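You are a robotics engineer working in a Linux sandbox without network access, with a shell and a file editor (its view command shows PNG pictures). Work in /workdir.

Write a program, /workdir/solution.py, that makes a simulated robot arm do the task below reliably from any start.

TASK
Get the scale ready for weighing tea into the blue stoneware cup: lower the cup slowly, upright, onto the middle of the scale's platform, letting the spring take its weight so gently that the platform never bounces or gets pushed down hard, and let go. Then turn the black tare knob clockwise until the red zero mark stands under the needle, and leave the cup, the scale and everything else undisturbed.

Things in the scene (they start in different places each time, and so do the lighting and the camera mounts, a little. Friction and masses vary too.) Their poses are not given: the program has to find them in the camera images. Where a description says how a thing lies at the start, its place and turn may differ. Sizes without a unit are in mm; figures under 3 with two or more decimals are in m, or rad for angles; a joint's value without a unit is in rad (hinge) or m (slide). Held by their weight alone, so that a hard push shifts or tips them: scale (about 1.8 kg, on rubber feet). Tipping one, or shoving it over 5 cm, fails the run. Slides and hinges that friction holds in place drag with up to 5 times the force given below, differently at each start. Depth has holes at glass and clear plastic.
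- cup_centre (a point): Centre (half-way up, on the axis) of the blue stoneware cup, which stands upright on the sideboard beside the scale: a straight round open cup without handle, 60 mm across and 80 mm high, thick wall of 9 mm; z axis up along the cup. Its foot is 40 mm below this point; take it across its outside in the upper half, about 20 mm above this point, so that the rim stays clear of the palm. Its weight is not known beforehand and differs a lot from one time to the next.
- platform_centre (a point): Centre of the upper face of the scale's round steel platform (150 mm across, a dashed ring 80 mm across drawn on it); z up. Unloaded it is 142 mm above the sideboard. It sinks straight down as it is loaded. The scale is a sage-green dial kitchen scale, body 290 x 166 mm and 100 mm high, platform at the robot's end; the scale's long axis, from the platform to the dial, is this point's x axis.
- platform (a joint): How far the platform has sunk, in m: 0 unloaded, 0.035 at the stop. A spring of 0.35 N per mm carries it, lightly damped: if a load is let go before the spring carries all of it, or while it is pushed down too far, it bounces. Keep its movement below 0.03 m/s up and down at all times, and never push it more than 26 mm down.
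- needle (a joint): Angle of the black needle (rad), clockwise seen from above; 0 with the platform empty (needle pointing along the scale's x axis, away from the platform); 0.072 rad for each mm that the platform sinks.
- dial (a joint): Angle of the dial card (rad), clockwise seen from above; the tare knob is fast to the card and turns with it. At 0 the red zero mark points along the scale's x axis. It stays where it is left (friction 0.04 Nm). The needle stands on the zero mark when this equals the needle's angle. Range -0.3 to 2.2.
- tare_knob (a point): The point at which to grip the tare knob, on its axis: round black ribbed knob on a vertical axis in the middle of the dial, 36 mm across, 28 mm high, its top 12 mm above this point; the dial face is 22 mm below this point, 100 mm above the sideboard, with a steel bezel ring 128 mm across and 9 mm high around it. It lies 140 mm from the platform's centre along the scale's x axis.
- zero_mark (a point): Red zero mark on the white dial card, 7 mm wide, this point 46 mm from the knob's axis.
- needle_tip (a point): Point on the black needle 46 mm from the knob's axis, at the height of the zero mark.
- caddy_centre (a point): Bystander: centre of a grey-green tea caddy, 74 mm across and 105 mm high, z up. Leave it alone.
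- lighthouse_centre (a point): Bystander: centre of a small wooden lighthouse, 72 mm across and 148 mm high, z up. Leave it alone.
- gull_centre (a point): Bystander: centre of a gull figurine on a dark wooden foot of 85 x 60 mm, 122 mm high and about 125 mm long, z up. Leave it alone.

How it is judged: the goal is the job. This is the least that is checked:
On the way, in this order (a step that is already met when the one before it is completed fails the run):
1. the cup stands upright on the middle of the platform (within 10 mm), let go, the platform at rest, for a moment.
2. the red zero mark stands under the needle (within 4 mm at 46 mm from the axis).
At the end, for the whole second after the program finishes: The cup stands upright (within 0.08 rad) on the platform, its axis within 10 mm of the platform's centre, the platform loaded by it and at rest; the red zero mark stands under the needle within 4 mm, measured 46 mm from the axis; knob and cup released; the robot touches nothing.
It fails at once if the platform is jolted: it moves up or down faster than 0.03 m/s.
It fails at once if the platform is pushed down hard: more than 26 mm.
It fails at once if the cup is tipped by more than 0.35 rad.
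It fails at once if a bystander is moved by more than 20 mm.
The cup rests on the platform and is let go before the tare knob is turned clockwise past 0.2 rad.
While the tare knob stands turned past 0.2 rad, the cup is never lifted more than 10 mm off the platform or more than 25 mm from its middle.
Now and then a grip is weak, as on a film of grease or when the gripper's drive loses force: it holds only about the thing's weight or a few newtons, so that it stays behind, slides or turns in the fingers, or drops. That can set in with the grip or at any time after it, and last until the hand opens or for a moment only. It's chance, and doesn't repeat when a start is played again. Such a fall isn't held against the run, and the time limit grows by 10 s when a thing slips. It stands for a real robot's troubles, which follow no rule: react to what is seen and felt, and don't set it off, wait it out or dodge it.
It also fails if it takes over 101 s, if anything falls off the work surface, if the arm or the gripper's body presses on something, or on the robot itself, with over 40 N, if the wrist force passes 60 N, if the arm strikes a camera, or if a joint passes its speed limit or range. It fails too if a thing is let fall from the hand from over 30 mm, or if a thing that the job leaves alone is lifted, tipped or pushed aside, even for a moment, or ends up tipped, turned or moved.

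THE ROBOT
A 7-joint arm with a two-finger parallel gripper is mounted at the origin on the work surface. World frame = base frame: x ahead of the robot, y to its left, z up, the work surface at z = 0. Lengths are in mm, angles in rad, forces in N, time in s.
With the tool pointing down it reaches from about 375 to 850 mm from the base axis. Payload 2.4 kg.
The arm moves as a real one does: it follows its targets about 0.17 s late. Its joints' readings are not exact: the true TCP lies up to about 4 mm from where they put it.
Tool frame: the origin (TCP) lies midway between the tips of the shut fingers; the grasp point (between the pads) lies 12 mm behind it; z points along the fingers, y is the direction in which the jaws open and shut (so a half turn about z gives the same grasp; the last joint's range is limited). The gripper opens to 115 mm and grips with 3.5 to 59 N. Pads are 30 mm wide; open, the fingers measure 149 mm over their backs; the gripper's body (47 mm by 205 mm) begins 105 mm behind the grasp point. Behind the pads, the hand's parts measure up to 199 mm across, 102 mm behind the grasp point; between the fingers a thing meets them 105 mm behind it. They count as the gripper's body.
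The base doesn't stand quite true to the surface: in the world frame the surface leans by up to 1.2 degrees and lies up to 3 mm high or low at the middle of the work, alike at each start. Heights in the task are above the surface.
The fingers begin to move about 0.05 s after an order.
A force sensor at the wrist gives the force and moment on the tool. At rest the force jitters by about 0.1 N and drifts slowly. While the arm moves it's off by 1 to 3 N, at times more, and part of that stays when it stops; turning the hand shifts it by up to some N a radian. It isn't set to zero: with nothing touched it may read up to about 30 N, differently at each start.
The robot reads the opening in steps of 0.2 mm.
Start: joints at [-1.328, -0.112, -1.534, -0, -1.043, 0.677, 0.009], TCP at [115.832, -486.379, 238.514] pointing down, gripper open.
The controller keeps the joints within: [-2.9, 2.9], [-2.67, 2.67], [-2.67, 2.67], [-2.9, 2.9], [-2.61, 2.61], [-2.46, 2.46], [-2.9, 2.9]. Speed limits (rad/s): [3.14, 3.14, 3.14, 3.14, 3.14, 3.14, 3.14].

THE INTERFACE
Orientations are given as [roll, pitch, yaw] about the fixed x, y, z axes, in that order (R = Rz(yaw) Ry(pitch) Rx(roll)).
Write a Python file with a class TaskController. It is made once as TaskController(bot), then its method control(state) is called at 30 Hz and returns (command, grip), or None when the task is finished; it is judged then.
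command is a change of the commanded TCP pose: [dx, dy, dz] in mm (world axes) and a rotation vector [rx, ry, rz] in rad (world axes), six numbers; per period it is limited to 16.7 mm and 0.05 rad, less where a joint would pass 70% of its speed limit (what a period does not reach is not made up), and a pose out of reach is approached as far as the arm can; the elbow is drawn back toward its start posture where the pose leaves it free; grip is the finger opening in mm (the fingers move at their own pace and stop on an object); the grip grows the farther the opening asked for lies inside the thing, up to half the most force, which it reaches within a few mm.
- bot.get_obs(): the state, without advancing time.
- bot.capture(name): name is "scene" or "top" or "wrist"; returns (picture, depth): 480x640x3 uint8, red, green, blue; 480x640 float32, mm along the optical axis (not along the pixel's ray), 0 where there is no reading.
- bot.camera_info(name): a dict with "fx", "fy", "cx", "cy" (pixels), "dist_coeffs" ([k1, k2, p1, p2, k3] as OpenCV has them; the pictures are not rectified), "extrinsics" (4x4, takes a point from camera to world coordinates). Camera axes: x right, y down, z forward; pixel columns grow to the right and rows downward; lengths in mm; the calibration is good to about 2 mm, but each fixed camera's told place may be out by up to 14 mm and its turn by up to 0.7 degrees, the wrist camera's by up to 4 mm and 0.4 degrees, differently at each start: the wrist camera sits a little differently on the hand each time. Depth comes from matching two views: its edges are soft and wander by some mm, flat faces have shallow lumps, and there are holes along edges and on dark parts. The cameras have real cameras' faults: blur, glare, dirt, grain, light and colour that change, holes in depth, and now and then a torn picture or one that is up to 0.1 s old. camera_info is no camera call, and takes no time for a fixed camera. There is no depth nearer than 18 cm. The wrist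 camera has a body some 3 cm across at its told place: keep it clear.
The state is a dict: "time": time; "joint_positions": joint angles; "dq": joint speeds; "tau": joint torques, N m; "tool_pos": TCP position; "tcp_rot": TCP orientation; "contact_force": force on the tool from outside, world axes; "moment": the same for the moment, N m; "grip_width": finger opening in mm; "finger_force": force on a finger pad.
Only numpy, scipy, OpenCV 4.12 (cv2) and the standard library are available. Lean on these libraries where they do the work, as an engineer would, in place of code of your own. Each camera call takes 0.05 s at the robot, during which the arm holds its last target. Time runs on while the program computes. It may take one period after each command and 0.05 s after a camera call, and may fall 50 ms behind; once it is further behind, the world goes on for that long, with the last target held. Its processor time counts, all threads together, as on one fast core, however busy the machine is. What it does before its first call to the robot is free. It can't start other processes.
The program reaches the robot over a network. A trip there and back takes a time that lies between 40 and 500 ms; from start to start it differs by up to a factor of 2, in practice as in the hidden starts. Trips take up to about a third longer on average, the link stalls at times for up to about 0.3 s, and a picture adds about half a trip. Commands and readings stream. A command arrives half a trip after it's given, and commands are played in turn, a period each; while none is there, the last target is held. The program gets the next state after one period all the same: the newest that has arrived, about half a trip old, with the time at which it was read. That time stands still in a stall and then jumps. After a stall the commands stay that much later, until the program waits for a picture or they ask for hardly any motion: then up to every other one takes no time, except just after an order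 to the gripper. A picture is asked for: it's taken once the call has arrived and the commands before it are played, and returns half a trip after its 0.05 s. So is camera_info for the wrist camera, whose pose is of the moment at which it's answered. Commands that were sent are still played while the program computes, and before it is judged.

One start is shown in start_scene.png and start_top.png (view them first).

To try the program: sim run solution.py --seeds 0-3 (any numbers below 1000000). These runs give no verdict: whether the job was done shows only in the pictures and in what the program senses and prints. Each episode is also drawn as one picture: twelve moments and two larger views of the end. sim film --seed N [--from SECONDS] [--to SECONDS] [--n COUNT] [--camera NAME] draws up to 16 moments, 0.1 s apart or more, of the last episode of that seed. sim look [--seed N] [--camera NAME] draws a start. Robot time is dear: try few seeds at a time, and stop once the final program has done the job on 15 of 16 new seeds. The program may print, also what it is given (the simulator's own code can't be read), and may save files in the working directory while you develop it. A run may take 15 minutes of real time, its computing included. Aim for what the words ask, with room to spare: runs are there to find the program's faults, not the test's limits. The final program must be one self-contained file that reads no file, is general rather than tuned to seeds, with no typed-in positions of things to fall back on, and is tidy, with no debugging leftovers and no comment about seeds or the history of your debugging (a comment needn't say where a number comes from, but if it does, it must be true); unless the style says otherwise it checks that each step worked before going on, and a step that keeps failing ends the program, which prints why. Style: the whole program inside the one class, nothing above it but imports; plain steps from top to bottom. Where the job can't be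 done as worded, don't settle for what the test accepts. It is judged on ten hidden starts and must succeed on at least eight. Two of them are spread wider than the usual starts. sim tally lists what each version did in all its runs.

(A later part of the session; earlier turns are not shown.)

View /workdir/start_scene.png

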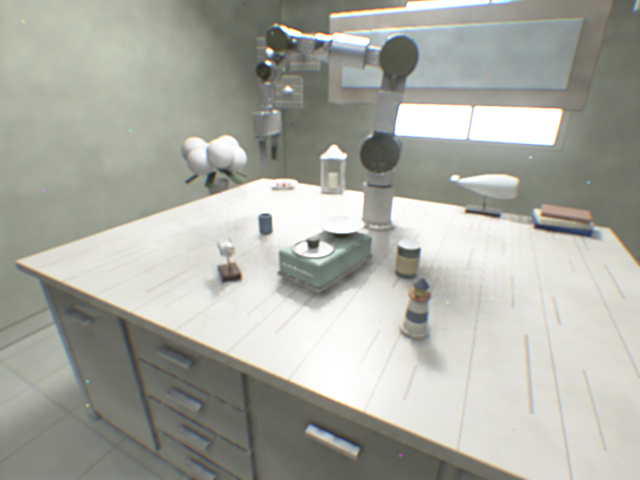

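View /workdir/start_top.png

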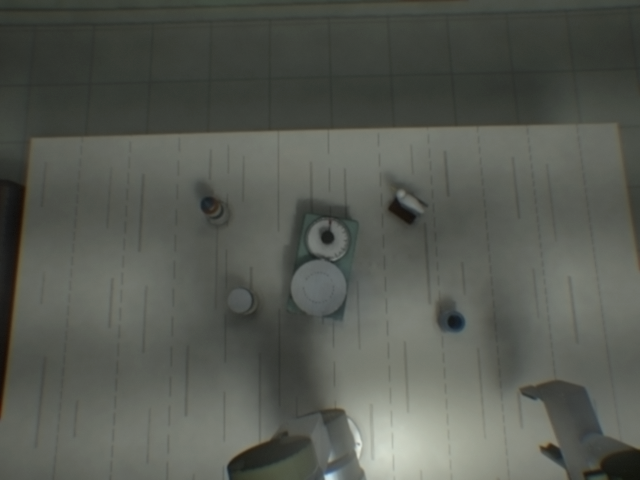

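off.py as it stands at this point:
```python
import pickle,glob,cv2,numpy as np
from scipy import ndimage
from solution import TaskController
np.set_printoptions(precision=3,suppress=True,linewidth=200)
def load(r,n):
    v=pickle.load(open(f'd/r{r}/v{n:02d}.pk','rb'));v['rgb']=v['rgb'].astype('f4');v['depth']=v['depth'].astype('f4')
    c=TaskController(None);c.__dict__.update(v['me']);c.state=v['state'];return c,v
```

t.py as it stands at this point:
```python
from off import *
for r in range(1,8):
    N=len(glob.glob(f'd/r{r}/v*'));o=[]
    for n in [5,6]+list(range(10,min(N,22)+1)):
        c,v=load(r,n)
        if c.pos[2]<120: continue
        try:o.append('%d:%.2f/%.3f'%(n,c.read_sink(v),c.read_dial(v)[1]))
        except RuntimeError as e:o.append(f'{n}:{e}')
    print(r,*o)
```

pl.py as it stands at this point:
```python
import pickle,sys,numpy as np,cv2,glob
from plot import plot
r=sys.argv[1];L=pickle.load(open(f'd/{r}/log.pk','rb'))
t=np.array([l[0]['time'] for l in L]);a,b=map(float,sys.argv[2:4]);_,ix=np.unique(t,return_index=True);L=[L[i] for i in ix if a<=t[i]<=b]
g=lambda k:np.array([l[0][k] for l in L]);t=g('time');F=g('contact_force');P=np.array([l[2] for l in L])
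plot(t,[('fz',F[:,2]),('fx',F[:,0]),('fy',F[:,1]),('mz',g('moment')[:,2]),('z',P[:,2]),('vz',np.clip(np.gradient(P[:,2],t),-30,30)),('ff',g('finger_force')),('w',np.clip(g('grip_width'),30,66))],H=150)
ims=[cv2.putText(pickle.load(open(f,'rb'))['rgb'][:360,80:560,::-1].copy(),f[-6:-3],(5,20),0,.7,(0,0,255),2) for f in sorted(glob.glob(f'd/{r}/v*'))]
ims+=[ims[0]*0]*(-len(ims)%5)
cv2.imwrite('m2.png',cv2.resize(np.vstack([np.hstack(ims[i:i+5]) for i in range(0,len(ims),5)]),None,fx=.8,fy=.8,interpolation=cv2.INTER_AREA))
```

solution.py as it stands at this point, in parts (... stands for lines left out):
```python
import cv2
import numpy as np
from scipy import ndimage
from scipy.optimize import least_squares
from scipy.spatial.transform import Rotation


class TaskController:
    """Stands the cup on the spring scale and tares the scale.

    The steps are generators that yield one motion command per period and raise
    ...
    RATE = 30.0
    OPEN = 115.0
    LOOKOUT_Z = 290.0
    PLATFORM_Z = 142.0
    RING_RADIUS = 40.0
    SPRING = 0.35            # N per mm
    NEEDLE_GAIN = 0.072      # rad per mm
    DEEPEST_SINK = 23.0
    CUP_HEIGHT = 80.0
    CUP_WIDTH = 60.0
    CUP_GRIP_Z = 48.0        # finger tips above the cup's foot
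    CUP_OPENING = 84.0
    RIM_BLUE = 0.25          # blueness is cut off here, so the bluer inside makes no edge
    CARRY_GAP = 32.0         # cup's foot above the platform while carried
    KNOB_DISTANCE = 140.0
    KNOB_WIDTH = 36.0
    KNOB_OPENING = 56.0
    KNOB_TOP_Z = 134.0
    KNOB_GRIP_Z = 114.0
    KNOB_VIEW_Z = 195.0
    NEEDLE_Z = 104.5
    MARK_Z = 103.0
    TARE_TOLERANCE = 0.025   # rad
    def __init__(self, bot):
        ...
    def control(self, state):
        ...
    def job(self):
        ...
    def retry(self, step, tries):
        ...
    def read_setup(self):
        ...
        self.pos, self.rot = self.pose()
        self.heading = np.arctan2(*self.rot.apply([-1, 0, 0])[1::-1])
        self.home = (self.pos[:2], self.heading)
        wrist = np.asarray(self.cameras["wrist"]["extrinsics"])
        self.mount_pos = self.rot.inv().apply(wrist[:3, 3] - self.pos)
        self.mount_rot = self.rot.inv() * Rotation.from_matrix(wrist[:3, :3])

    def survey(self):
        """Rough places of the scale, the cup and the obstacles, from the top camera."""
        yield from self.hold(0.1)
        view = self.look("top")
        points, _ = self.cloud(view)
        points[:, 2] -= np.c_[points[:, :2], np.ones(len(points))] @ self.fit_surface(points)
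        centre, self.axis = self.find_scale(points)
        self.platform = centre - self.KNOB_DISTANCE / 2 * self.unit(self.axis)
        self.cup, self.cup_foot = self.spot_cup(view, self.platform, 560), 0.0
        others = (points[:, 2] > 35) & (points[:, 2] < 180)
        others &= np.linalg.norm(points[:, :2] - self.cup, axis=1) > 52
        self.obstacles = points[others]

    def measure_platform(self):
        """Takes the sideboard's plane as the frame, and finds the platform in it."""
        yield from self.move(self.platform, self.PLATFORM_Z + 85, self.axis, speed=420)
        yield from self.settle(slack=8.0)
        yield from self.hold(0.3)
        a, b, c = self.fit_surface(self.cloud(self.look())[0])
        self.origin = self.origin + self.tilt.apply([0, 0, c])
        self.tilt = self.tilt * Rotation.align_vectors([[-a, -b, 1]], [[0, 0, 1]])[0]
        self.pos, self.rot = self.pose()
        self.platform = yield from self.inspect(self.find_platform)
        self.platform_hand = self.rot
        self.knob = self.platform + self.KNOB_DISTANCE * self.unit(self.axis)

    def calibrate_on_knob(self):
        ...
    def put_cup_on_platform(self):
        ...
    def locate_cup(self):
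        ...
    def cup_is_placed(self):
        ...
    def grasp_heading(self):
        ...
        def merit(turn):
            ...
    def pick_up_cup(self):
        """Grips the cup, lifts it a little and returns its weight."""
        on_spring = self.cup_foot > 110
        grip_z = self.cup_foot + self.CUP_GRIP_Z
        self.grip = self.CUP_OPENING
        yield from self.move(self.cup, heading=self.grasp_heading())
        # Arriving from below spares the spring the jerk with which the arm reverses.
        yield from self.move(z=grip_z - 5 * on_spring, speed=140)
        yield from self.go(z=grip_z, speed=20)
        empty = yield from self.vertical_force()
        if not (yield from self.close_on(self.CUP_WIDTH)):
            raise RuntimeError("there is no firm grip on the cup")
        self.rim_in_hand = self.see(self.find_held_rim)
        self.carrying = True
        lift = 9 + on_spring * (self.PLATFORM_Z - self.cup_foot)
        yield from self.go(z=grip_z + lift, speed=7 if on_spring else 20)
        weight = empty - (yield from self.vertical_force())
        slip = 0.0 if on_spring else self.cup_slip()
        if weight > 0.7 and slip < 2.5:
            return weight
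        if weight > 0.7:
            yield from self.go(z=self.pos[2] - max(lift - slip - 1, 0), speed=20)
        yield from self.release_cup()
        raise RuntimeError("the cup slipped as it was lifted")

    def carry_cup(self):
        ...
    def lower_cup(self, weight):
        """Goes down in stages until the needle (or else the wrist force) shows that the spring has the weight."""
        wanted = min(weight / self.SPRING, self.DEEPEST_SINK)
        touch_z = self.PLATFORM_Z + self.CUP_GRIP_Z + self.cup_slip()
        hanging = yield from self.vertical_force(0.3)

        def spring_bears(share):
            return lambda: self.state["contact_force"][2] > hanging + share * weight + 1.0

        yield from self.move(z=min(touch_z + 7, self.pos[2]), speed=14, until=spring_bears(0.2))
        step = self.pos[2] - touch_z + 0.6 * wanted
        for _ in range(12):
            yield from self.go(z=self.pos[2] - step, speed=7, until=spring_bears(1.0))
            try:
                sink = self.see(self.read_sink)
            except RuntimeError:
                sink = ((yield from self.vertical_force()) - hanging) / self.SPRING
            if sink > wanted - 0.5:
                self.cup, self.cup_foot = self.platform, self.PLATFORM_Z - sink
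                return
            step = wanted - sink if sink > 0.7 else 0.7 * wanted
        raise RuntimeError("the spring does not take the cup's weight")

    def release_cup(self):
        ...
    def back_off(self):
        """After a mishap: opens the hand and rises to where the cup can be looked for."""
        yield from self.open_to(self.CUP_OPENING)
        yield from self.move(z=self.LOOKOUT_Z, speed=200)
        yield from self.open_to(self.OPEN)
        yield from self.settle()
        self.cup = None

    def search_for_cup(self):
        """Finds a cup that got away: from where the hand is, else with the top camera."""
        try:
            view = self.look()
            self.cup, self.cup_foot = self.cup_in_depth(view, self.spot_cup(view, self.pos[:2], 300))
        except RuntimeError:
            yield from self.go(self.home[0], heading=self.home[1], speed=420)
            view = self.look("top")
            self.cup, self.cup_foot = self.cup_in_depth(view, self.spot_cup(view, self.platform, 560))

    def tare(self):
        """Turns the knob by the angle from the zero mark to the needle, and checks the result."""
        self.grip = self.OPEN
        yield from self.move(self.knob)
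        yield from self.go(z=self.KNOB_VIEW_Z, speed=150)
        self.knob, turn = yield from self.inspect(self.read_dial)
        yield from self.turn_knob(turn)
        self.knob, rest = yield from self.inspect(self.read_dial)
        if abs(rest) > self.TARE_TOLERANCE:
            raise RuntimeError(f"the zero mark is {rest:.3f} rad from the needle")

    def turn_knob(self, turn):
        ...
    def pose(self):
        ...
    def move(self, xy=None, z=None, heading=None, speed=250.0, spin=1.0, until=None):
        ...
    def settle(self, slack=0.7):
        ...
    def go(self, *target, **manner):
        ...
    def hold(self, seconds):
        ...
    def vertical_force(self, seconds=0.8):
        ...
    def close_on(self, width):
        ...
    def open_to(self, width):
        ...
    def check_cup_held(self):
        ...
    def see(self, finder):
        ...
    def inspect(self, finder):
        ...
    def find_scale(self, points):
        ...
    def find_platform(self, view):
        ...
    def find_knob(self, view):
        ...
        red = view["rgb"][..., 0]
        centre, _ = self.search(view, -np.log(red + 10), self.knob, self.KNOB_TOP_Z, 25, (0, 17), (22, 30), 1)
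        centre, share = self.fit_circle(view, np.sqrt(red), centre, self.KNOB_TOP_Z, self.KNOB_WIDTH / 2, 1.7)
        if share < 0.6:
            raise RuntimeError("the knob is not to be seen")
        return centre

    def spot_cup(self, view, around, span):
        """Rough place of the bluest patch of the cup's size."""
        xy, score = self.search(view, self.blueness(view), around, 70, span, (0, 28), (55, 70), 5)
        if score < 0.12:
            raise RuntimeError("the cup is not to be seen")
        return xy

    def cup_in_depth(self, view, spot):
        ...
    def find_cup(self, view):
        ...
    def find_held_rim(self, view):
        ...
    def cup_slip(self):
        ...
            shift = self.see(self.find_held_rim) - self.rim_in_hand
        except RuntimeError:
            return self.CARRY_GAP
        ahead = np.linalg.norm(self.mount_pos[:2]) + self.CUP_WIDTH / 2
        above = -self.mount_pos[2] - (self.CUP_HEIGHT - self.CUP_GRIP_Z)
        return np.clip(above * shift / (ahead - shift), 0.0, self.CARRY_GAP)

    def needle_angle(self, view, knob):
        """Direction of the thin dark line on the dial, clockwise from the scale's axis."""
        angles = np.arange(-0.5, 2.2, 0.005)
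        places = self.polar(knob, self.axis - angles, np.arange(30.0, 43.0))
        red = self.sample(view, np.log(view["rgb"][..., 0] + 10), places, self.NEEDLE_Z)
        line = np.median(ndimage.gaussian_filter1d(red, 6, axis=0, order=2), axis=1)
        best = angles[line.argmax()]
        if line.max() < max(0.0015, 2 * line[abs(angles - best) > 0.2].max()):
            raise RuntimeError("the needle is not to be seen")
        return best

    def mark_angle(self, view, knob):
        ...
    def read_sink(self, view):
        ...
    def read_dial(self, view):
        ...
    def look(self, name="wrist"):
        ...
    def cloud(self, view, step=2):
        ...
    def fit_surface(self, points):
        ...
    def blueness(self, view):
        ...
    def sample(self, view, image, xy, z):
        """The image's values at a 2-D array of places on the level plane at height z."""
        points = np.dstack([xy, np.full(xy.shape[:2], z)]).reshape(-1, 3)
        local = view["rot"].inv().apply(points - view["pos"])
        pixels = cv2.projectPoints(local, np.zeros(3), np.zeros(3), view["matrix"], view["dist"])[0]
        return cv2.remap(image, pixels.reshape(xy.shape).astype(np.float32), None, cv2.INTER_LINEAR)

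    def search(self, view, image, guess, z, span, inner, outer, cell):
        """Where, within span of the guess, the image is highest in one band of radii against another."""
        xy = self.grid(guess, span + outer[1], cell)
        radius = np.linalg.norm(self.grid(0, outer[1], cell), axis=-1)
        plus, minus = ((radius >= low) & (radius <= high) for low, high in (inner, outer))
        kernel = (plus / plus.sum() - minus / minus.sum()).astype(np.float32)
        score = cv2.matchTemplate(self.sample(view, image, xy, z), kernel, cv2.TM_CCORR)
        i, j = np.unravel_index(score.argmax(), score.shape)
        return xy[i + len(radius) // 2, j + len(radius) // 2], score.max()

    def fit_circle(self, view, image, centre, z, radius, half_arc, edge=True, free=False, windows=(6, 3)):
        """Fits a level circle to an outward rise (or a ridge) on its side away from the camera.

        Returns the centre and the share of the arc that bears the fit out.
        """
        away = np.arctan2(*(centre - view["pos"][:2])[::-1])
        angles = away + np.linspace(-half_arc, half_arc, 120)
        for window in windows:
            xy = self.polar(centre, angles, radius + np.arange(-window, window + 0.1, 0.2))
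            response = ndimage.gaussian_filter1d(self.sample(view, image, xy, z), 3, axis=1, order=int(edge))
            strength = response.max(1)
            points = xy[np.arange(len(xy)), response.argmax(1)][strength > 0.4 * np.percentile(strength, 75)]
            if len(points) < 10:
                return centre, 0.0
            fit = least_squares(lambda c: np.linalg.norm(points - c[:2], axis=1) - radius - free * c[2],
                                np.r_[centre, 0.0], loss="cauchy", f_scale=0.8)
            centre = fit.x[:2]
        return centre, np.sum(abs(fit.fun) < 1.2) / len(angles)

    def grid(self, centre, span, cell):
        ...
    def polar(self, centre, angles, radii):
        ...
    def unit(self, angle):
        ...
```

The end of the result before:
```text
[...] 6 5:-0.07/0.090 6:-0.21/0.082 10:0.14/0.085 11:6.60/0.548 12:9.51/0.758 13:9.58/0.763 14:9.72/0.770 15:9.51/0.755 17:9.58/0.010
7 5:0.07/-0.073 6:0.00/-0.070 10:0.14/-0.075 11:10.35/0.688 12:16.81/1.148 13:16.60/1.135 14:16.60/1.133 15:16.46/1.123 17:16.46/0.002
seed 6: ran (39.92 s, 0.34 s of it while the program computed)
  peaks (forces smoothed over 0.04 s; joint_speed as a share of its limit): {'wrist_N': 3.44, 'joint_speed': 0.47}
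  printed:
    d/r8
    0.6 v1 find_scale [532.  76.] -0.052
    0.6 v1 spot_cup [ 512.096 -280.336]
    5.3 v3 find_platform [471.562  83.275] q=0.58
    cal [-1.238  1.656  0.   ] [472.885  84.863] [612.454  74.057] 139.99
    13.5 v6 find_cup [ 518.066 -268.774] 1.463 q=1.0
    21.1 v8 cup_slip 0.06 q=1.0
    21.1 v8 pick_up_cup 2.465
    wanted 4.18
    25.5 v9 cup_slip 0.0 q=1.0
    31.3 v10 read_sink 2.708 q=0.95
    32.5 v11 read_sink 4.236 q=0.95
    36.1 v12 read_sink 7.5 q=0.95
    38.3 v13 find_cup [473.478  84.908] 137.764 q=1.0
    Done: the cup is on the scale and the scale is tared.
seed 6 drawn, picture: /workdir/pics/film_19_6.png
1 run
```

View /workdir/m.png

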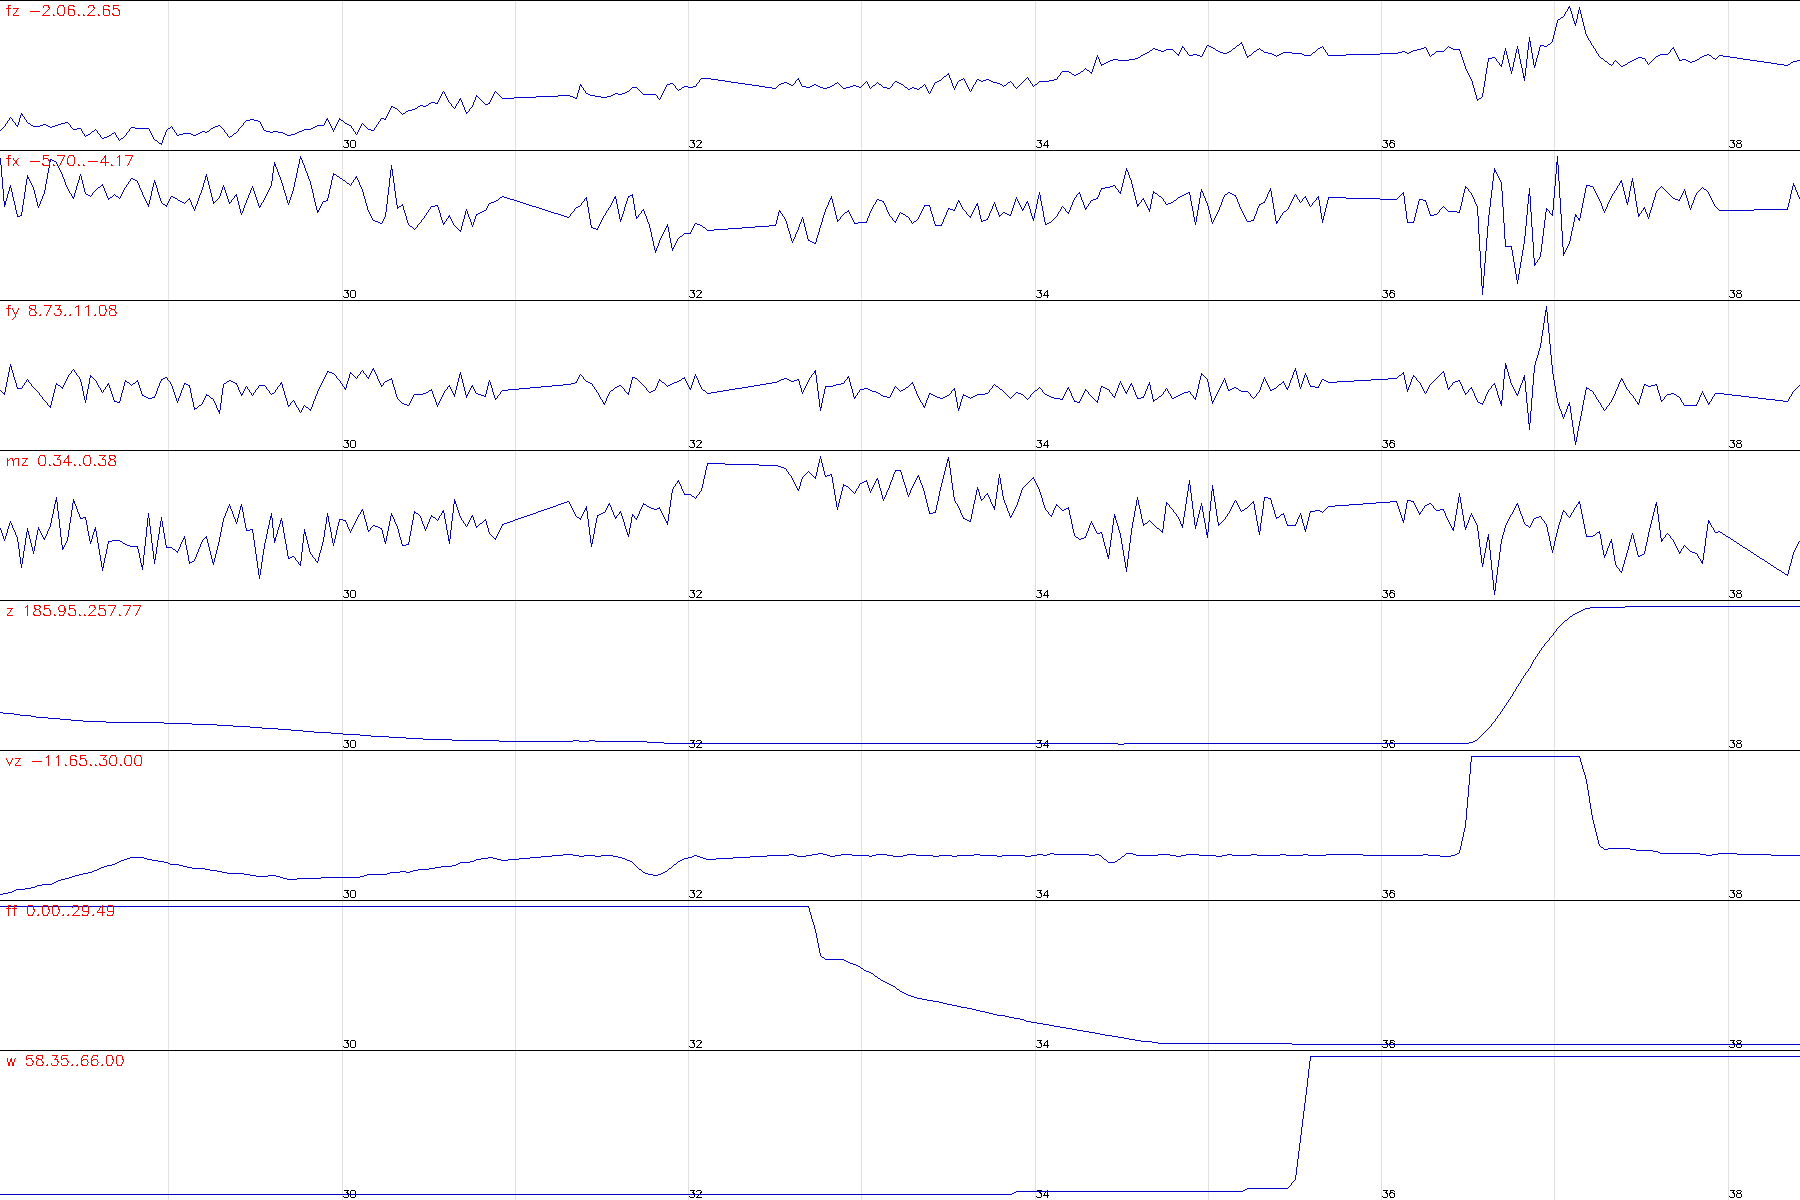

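```bash
cd /workdir; cat > inj.py <<'E'

_L = TaskController
class TaskController(_L):
    todo = MODES; loose = None; off = False
    def carry_cup(self):
        if 'off' in self.todo:
            self.todo.remove('off'); p = self.platform; self.platform = p + [6, 14]
            yield from _L.carry_cup(self); self.platform = p
        else: yield from _L.carry_cup(self)
    def control(self, st):
        r = super().control(st)
        if r is None: return r
        z = self.pose()[0][2]
        hit = None
        if 'lift' in self.todo and self.carrying: hit = 'lift'
        elif 'carry' in self.todo and self.carrying and z > 200 and np.linalg.norm(self.pos[:2] - self.cup) > 40: hit = 'carry'
        elif 'knob' in self.todo and self.grip < 35 and st['finger_force'] > 20 and self.heading < self.axis: hit = 'knob'
        if hit and self.loose is None:
            self.todo.remove(hit); self.loose = st['grip_width'] + 1.5; self.t0 = st['time']; self.hit = hit; print('INJECT', hit, st['time'])
        if self.loose is not None:
            if r[1] > self.loose + 5 or (self.hit == 'carry' and st['time'] > self.t0 + .3): self.loose = None
            else: return r[0], max(r[1], self.loose)
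        return r
E
for x in "10 ['lift','knob']" "11 ['carry']" "12 ['off']"; do set -- $x; (cat solution.py tail.py; sed "s/MODES/$2/" inj.py) > dev.py; sim run dev.py --seeds $1; done
```

```text
seed 10: ran (87.68 s, 0.53 s of it while the program computed)
  peaks (forces smoothed over 0.04 s; joint_speed as a share of its limit): {'wrist_N': 3.91, 'joint_speed': 0.46}
  printed:
    d/r9
    0.6 v1 find_scale [ 492. -116.] -0.209
    0.6 v1 spot_cup [413.53  368.554]
    5.0 v3 find_platform [433.828 -98.423] q=0.58
    cal [-2.186 -2.066  0.   ] [ 435.536 -100.898] [ 572.586 -130.237] 140.15
    13.9 v6 find_cup [416.442 365.705] -2.361 q=1.0
    INJECT lift 18.4667
    21.6 v8 cup_slip 7.688 q=0.7
    34.1 s, put_cup_on_platform: the cup slipped as it was lifted
    34.5 v9 spot_cup [416.442 365.705]
    34.5 v9 cup_in_depth [418.022 366.138] -2.333
    36.7 v10 find_cup [416.25  365.883] -2.691 q=1.0
    44.1 v12 cup_slip 0.045 q=0.7
    44.1 v12 pick_up_cup 3.041
    wanted 8.69
    49.2 v13 cup_slip 0.0 q=0.97
    55.6 v14 read_sink 4.931 q=0.97
    57.3 v15 read_sink 8.611 q=0.97
    63.4 v16 read_sink 8.75 q=0.97
    65.5 v17 find_cup [ 436.242 -100.829] 133.389 q=1.0
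    68.5 v18 read_dial [ 572.711 -130.25 ] 0.575 q=1.0
    INJECT knob 72.275
    76.8 v19 read_dial [ 572.616 -130.231] 0.56 q=0.99
    76.8 s, tare: the zero mark is 0.560 rad from the needle
    77.4 v20 read_dial [ 572.663 -130.259] 0.56 q=0.98
    86.2 v21 read_dial [ 572.538 -130.142] 0.002 q=0.98
    Done: the cup is on the scale and the scale is tared.
seed 10 drawn, picture: /workdir/pics/film_20_10.png
1 run
seed 11: ran (3.69 s, 0.96 s of it while the program computed)
  peaks (forces smoothed over 0.04 s; joint_speed as a share of its limit): {'wrist_N': 0.15, 'joint_speed': 0.0}
  printed:
    d/r10
    0.5 v1 find_scale [508.  52.] -0.262
      ! spot_cup 1 the cup is not to be seen None
    0.5 s, survey: the cup is not to be seen
    1.3 v2 find_scale [508.  52.] -0.262
      ! spot_cup 2 the cup is not to be seen None
    1.3 s, survey: the cup is not to be seen
    2.0 v3 find_scale [516.  44.] -0.314
      ! spot_cup 3 the cup is not to be seen None
    2.0 s, survey: the cup is not to be seen
    Giving up: survey failed 3 times, last because the cup is not to be seen.
seed 11 drawn, picture: /workdir/pics/film_21_11.png
1 run
seed 12: ran (93.84 s, 0.52 s of it while the program computed)
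  peaks (forces smoothed over 0.04 s; joint_speed as a share of its limit): {'wrist_N': 6.54, 'joint_speed': 0.46}
  printed:
    d/r11
    0.5 v1 find_scale [564.  36.] -0.209
    0.5 v1 spot_cup [610.53  320.554]
    5.2 v3 find_platform [500.508  40.87 ] q=0.53
    cal [-0.538 -0.267  0.   ] [500.979  40.497] [638.46   13.632] 140.08
    13.3 v6 find_cup [611.052 309.656] -2.304 q=1.0
    21.6 v8 cup_slip 0.001 q=1.0
    21.6 v8 pick_up_cup 5.566
    wanted 15.9
    25.6 v9 cup_slip 0.114 q=1.0
    32.8 v10 read_sink 9.931 q=0.92
    34.9 v11 read_sink 15.833 q=0.88
    42.5 v12 read_sink 15.903 q=0.91
    44.5 v13 find_cup [508.081  54.396] 126.167 q=0.88
    46.1 s, put_cup_on_platform: the cup is not in the middle of the platform
    46.5 v14 spot_cup [470.979  85.497]
    46.5 v14 cup_in_depth [508.704  54.869] 128.045
    48.2 v15 find_cup [508.238  54.548] 128.045 q=1.0
    59.2 v16 pick_up_cup 5.577 q=1.0
    wanted 15.94
    61.2 v17 cup_slip 0.323 q=1.0
    68.4 v18 read_sink 11.181 q=0.93
    70.4 v19 read_sink 16.042 q=0.93
    77.2 v20 read_sink 15.903 q=0.93
    79.2 v21 find_cup [500.671  40.328] 125.958 q=1.0
    83.0 v22 read_dial [638.239  13.511] 1.033 q=0.87
    92.4 v23 read_dial [638.226  13.722] 0.008 q=0.99
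    Done: the cup is on the scale and the scale is tared.
seed 12 drawn, picture: /workdir/pics/film_22_12.png
1 run
```

```bash
cd /workdir; cat > t.py <<'E'
from off import *
ims=[]
for r,n in ((10,1),(9,12)):
    c,v=load(r,n);b=c.blueness(v)
    ims.append(np.hstack([v['rgb'][...,::-1].astype('u1'),cv2.applyColorMap(np.clip(b*600+60,0,255).astype('u1'),cv2.COLORMAP_JET)]))
cv2.imwrite('m3.png',np.vstack(ims))
for r in range(1,12):
    c,v=load(r,1);print(r,c.search(v,c.blueness(v),np.array([500,0.]),70,560,(0,28),(55,70),5))
E
python3 t.py; python3 pl.py r11 34 80
```

View /workdir/m3.png

View /workdir/m.png

```text
1 (array([385., 315.]), np.float32(0.3903495))
2 (array([510., 415.]), np.float32(0.37783143))
3 (array([ 515., -220.]), np.float32(0.32978493))
4 (array([ 510., -280.]), np.float32(0.34815377))
5 (array([495., 400.]), np.float32(0.37440753))
6 (array([ 490., -290.]), np.float32(0.34080586))
7 (array([ 560., -250.]), np.float32(0.25017852))
8 (array([ 510., -280.]), np.float32(0.34815377))
9 (array([415., 370.]), np.float32(0.3351068))
10 (array([ 330., -280.]), np.float32(0.10453759))
11 (array([610., 320.]), np.float32(0.2973412))
```

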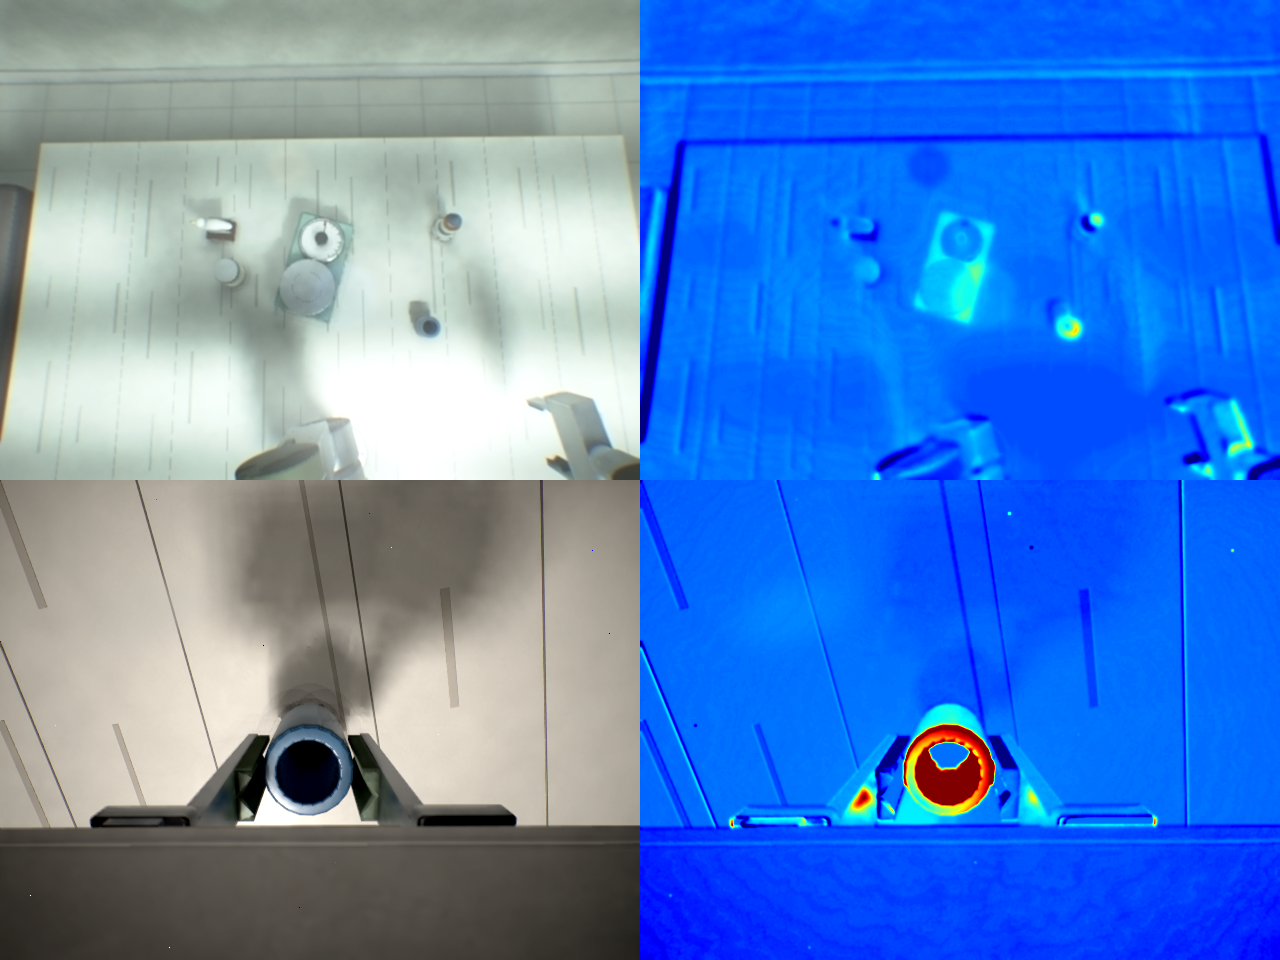

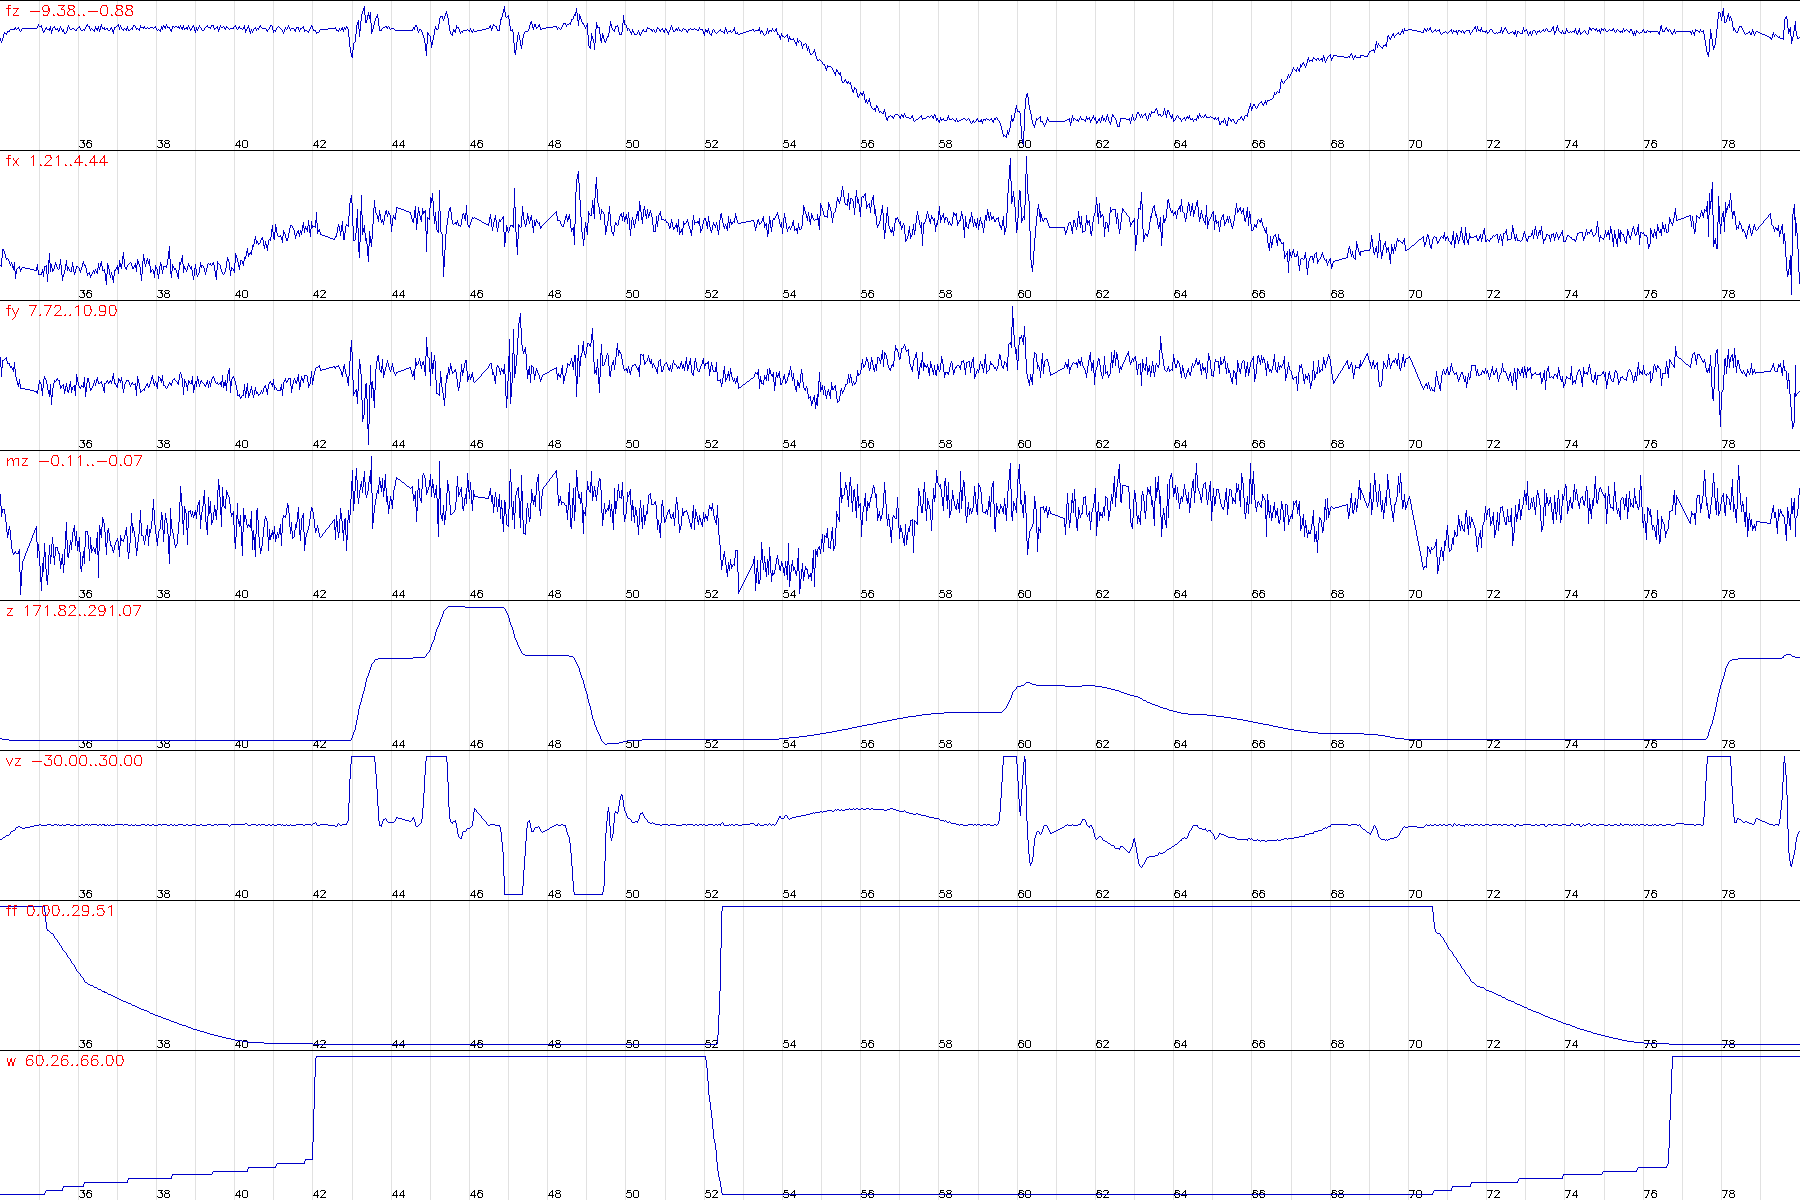

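```bash
cd /workdir; python3 - <<'E'
s=open('solution.py').read()
def rep(a,b):
    global s
    assert s.count(a)==1,a
    s=s.replace(a,b)
def between(a,b,new):
    global s
    i=s.index(a);j=s.index(b,i);s=s[:i]+new+s[j:]
rep("from scipy.spatial.transform","from scipy.spatial import cKDTree\nfrom scipy.spatial.transform")
between("    def survey(self):","    def measure_platform",'''    def survey(self):
        """Rough places of the scale, the cup and the obstacles, from the top camera."""
        yield from self.hold(0.1)
        view = self.look("top")
        points, _ = self.cloud(view)
        points[:, 2] -= np.c_[points[:, :2], np.ones(len(points))] @ self.fit_surface(points)
        centre, self.axis = self.find_scale(points)
        self.platform = centre - self.KNOB_DISTANCE / 2 * self.unit(self.axis)
        self.obstacles = points[(points[:, 2] > 35) & (points[:, 2] < 180)]
        self.cup, self.cup_foot = self.spot_cup_on_sideboard(view), 0.0
        self.obstacles = self.obstacles[np.linalg.norm(self.obstacles[:, :2] - self.cup, axis=1) > 52]

''')
between("    def search_for_cup","    def tare(self)",'''    def search_for_cup(self):
        """Finds a cup that got away: from where the hand is, else with the top camera."""
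        try:
            self.cup, self.cup_foot = self.see(self.spot_cup_below)
        except RuntimeError:
            yield from self.go(self.home[0], heading=self.home[1], speed=420)
            self.cup, self.cup_foot = self.spot_cup_on_sideboard(self.look("top")), 0.0

''')
between("    def spot_cup(self","    def needle_angle",'''    def spot_cup_on_sideboard(self, view):
        """Rough place of the bluest cup-sized patch that is in reach and is no taller thing."""
        tall = cKDTree(self.obstacles[self.obstacles[:, 2] > 120, :2])

        def free(xy):
            reach, offset = np.linalg.norm(xy, axis=-1), xy - self.platform
            on_scale = abs(offset @ self.unit(self.axis) - self.KNOB_DISTANCE / 2) < 160
            on_scale &= abs(offset @ self.unit(self.axis + np.pi / 2)) < 98
            by_tall = np.isfinite(tall.query(xy, k=[4], distance_upper_bound=50)[0][..., 0])
            return (reach > 280) & (reach < 900) & (xy[..., 0] > 150) & ~on_scale & ~by_tall

        xy, score = self.search(view, self.blueness(view), self.platform, 70, 600, (0, 28), (45, 65), 6, free)
        if score < 0.025:
            raise RuntimeError("the cup is not to be seen")
        return xy

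    def spot_cup_below(self, view):
        """Rough axis and foot height of a cup that stands on the sideboard or on the platform."""
        blue = self.blueness(view)
        spot, _ = self.search(view, blue, self.pos[:2], 70, 300, (0, 28), (55, 70), 5)
        points, (v, u) = self.cloud(view, 1)
        rays = points - view["pos"]
        crossing = view["pos"][:2] + rays[:, :2] * (70 - view["pos"][2]) / rays[:, 2:]
        xy, top = self.rim_in_depth(points[(blue[v, u] > 0.12) & (np.linalg.norm(crossing - spot, axis=1) < 80)])
        foot = top - self.CUP_HEIGHT
        if abs(foot) > 12 and not (110 < foot < 150 and np.linalg.norm(xy - self.platform) < 75):
            raise RuntimeError("no upright cup is to be seen")
        return xy, foot

    def rim_in_depth(self, points):
        """Middle and height of the topmost layer of the points."""
        if len(points) < 30:
            raise RuntimeError("there is no depth on the cup")
        top = np.percentile(points[:, 2], 92)
        return np.percentile(points[points[:, 2] > top - 10, :2], [3, 97], axis=0).mean(0), top

    def find_cup(self, view):
        """Axis and foot height of the upright cup: from its rim's outline, or from depth in glare."""
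        points, _ = self.cloud(view, 1)
        foot = self.cup_foot if self.cup_foot > 110 else self.fit_surface(points[::4]) @ [*self.cup, 1]
        rim_z = foot + self.CUP_HEIGHT
        blue = np.clip(self.blueness(view), 0, self.RIM_BLUE)
        rough, score = self.search(view, blue, self.cup, rim_z, 55, (0, 30), (34, 42), 1)
        on_cup = np.linalg.norm(points[:, :2] - rough, axis=1) < 42
        on_cup &= (points[:, 2] > foot + 30) & (points[:, 2] < self.pos[2] - 10)
        middle, top = self.rim_in_depth(points[on_cup])
        if score < 0.04 or abs(top - rim_z) > 12:
            raise RuntimeError("no upright cup is to be seen")
        centre, share = self.fit_circle(view, -blue, rough, rim_z, self.CUP_WIDTH / 2, 1.7, free=True)
        if share > 0.7:
            return centre, foot
        if np.linalg.norm(middle - rough) < 7:
            return middle, foot
        raise RuntimeError("the cup's rim is not to be seen")

    def find_held_rim(self, view):
        """How far toward the camera the held cup's rim appears from the hand's axis."""
        pos, _ = self.pose()
        blue = np.clip(self.blueness(view), 0, self.RIM_BLUE)
        rim_z = pos[2] + self.CUP_HEIGHT - self.CUP_GRIP_Z
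        guess = pos[:2] + 5 * self.unit(self.heading)
        centre, share = self.fit_circle(view, -blue, guess, rim_z, self.CUP_WIDTH / 2, 0.9, windows=(12, 3))
        return (centre - pos[:2]) @ self.unit(self.heading) if share > 0.6 else None

    def cup_slip(self, if_unseen):
        """How far the cup has slid down in the fingers, from the parallax of its rim."""
        rim = self.find_held_rim(self.look())
        if rim is None or self.rim_in_hand is None:
            return if_unseen
        shift = rim - self.rim_in_hand
        ahead = np.linalg.norm(self.mount_pos[:2]) + self.CUP_WIDTH / 2
        above = -self.mount_pos[2] - (self.CUP_HEIGHT - self.CUP_GRIP_Z)
        return np.clip(above * shift / (ahead - shift), 0.0, self.CARRY_GAP)

''')
rep("self.rim_in_hand = self.see(self.find_held_rim)","self.rim_in_hand = self.find_held_rim(self.look())")
between("        slip = 0.0 if on_spring","    def carry_cup",'''        slip = 0.0 if on_spring else self.cup_slip(if_unseen=0.0)
        if weight > 0.7 and slip < 2.5:
            return weight
        if on_spring:
            yield from self.release_cup()
        elif weight > 0.7:
            yield from self.go(z=self.pos[2] - max(lift - slip - 1, 0), speed=20)
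        self.carrying = False
        raise RuntimeError("the cup slipped as it was lifted")

''')
rep("self.CUP_GRIP_Z + self.cup_slip()","self.CUP_GRIP_Z + self.cup_slip(if_unseen=self.CARRY_GAP / 2)")
rep("inner, outer, cell):","inner, outer, cell, allowed=None):")
between("        score = cv2.matchTemplate","    def fit_circle",'''        score = cv2.matchTemplate(self.sample(view, image, xy, z), kernel, cv2.TM_CCORR)
        margin = len(radius) // 2
        places = xy[margin:, margin:][:score.shape[0], :score.shape[1]]
        if allowed is not None:
            score *= allowed(places)
        return places[np.unravel_index(score.argmax(), score.shape)], score.max()

''')
open('solution.py','w').write(s)
t=open('tail.py').read().replace('spot_cup ','spot_cup_on_sideboard spot_cup_below ').replace(' cup_in_depth','')
open('tail.py','w').write(t)
E
cat > t.py <<'E'
from off import *
from scipy.spatial.transform import Rotation
import time
class C(TaskController):
    def look(s,n): return s.v
    def hold(s,t): return iter(())
    def search(s,*a):
        r=super().search(*a)
        if len(a)>8:
            f=a[8];r2=super().search(*a[:8],lambda xy:f(xy)&(np.linalg.norm(xy-r[0],axis=-1)>70));print('  best',r,'second',r2)
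        return r
for r in range(1,12):
    c=C(None);c.v=load(r,1)[1];list(c.survey())
for f in glob.glob('d/top*'):
    im,d,ci=pickle.load(open(f,'rb'));E=ci['extrinsics']
    c=C(None);c.v=dict(rgb=im.astype('f4'),depth=d,pos=E[:3,3],rot=Rotation.from_matrix(E[:3,:3]),matrix=np.array([[ci['fx'],0,ci['cx']],[0,ci['fy'],ci['cy']],[0,0,1]]),dist=ci['dist_coeffs']);list(c.survey())
class D(TaskController):
    def rim_in_depth(s,p):
        r=super().rim_in_depth(p);s.m=r;return r
    def search(s,*a):
        r=super().search(*a);s.s=r;return r
for r,n in [(r,7) for r in range(1,8)]+[(9,6),(9,10),(11,6),(1,14),(2,15),(3,14),(4,14),(5,14),(6,14),(7,14),(9,17),(11,13),(11,15)]:
    c,v=load(r,n);c.__class__=D;p,f=c.find_cup(v);print(r,n,c.m[0]-p,round(c.m[1]-f,1),c.s[0]-p,c.s[1])
for r,n in((9,9),(11,14)):
    c,v=load(r,n);print(c.spot_cup_below(v))
E
python3 t.py | sed 's/np.float32//g;s/array//g'
```

```text
  best (([387.096, 311.336]), (0.387893)) second (([ 705.096, -276.664]), (0.053637892))
  best (([507.385, 415.117]), (0.37169254)) second (([ 519.385, -298.883]), (0.0508508))
  best (([ 513.862, -218.05 ]), (0.32584658)) second (([ 699.862, -260.05 ]), (0.04948176))
  best (([ 511.096, -279.336]), (0.34967536)) second (([ 781.096, -315.336]), (0.053179108))
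  best (([491.862, 401.95 ]), (0.36703795)) second (([ 437.862, -282.05 ]), (0.055934824))
  best (([ 485.862, -289.95 ]), (0.3396753)) second (([407.862, 328.05 ]), (0.07105638))
  best (([ 555.862, -251.95 ]), (0.24907836)) second (([681.862, 252.05 ]), (0.037173904))
  best (([ 511.096, -279.336]), (0.34967536)) second (([ 781.096, -315.336]), (0.053179108))
  best (([412.53 , 367.554]), (0.330056)) second (([ 472.53 , -310.446]), (0.06797369))
  best (([ 333.385, -276.883]), (0.10121917)) second (([501.385, 299.117]), (0.026886009))
  best (([610.53 , 321.554]), (0.29390872)) second (([ 466.53 , -296.446]), (0.064120874))
  best (([ 513.862, -218.05 ]), (0.32272273)) second (([ 693.862, -266.05 ]), (0.05006309))
  best (([387.096, 311.336]), (0.38677543)) second (([ 705.096, -276.664]), (0.052472457))
  best (([ 511.096, -279.336]), (0.3434312)) second (([ 781.096, -309.336]), (0.066790394))
  best (([508.426, 418.631]), (0.36529642)) second (([ 520.426, -301.369]), (0.051537335))
  best (([ 486.53 , -293.554]), (0.34249893)) second (([408.53 , 330.446]), (0.06735051))
  best (([ 561.862, -251.95 ]), (0.26148283)) second (([681.862, 258.05 ]), (0.040119596))
  best (([495.862, 395.95 ]), (0.36698282)) second (([ 729.862, -360.05 ]), (0.066779435))
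  best (([456.53 , 371.554]), (0.3012523)) second (([ 762.53 , -336.446]), (0.08241986))
1 7 [0.547 0.129] 80.1 [ 0.528 -0.374] 0.17272931
2 7 [1.033 0.513] 80.2 [ 0.044 -0.556] 0.19543864
3 7 [0.262 0.083] 80.6 [ 0.489 -0.451] 0.17869788
4 7 [ 1.262 -0.421] 80.3 [ 0.845 -0.417] 0.15561569
5 7 [1.249 0.605] 80.8 [ 1.129 -0.431] 0.19545677
6 7 [ 1.074 -0.445] 80.6 [0.826 0.468] 0.21055335
7 7 [ 0.76  -0.119] 80.4 [1.482 0.393] 0.2319521
9 6 [ 0.636 -0.041] 79.9 [ 1.08  -0.144] 0.17851686
9 10 [1.349 0.082] 79.9 [0.764 0.256] 0.17886174
11 6 [ 0.912 -0.433] 80.8 [ 0.473 -0.099] 0.17450061
1 14 [1.002 0.006] 81.1 [1.195 0.028] 0.1539914
2 15 [ 1.277 -0.439] 81.4 [-0.187 -0.31 ] 0.17088571
3 14 [2.07  0.043] 81.7 [ 0.797 -0.378] 0.111551896
4 14 [ 0.733 -0.117] 80.1 [-0.144 -0.199] 0.18385011
5 14 [ 1.006 -0.303] 81.7 [ 1.34  -0.515] 0.14000171
6 14 [1.437 0.241] 81.8 [-0.273  0.242] 0.15239263
7 14 [2.23  0.534] 81.8 [1.102 0.48 ] 0.17630526
9 17 [0.714 0.121] 79.8 [ 0.295 -0.069] 0.14793852
11 13 [1.179 0.239] 82.3 [ 2.899 -0.899] 0.081268445
11 15 [ 0.147 -0.066] 80.0 [ 1.466 -0.679] 0.09504604
(([418.061, 366.13 ]), np.float64(-2.388457894467564))
(([508.717,  54.857]), np.float64(128.00824522297438))
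```

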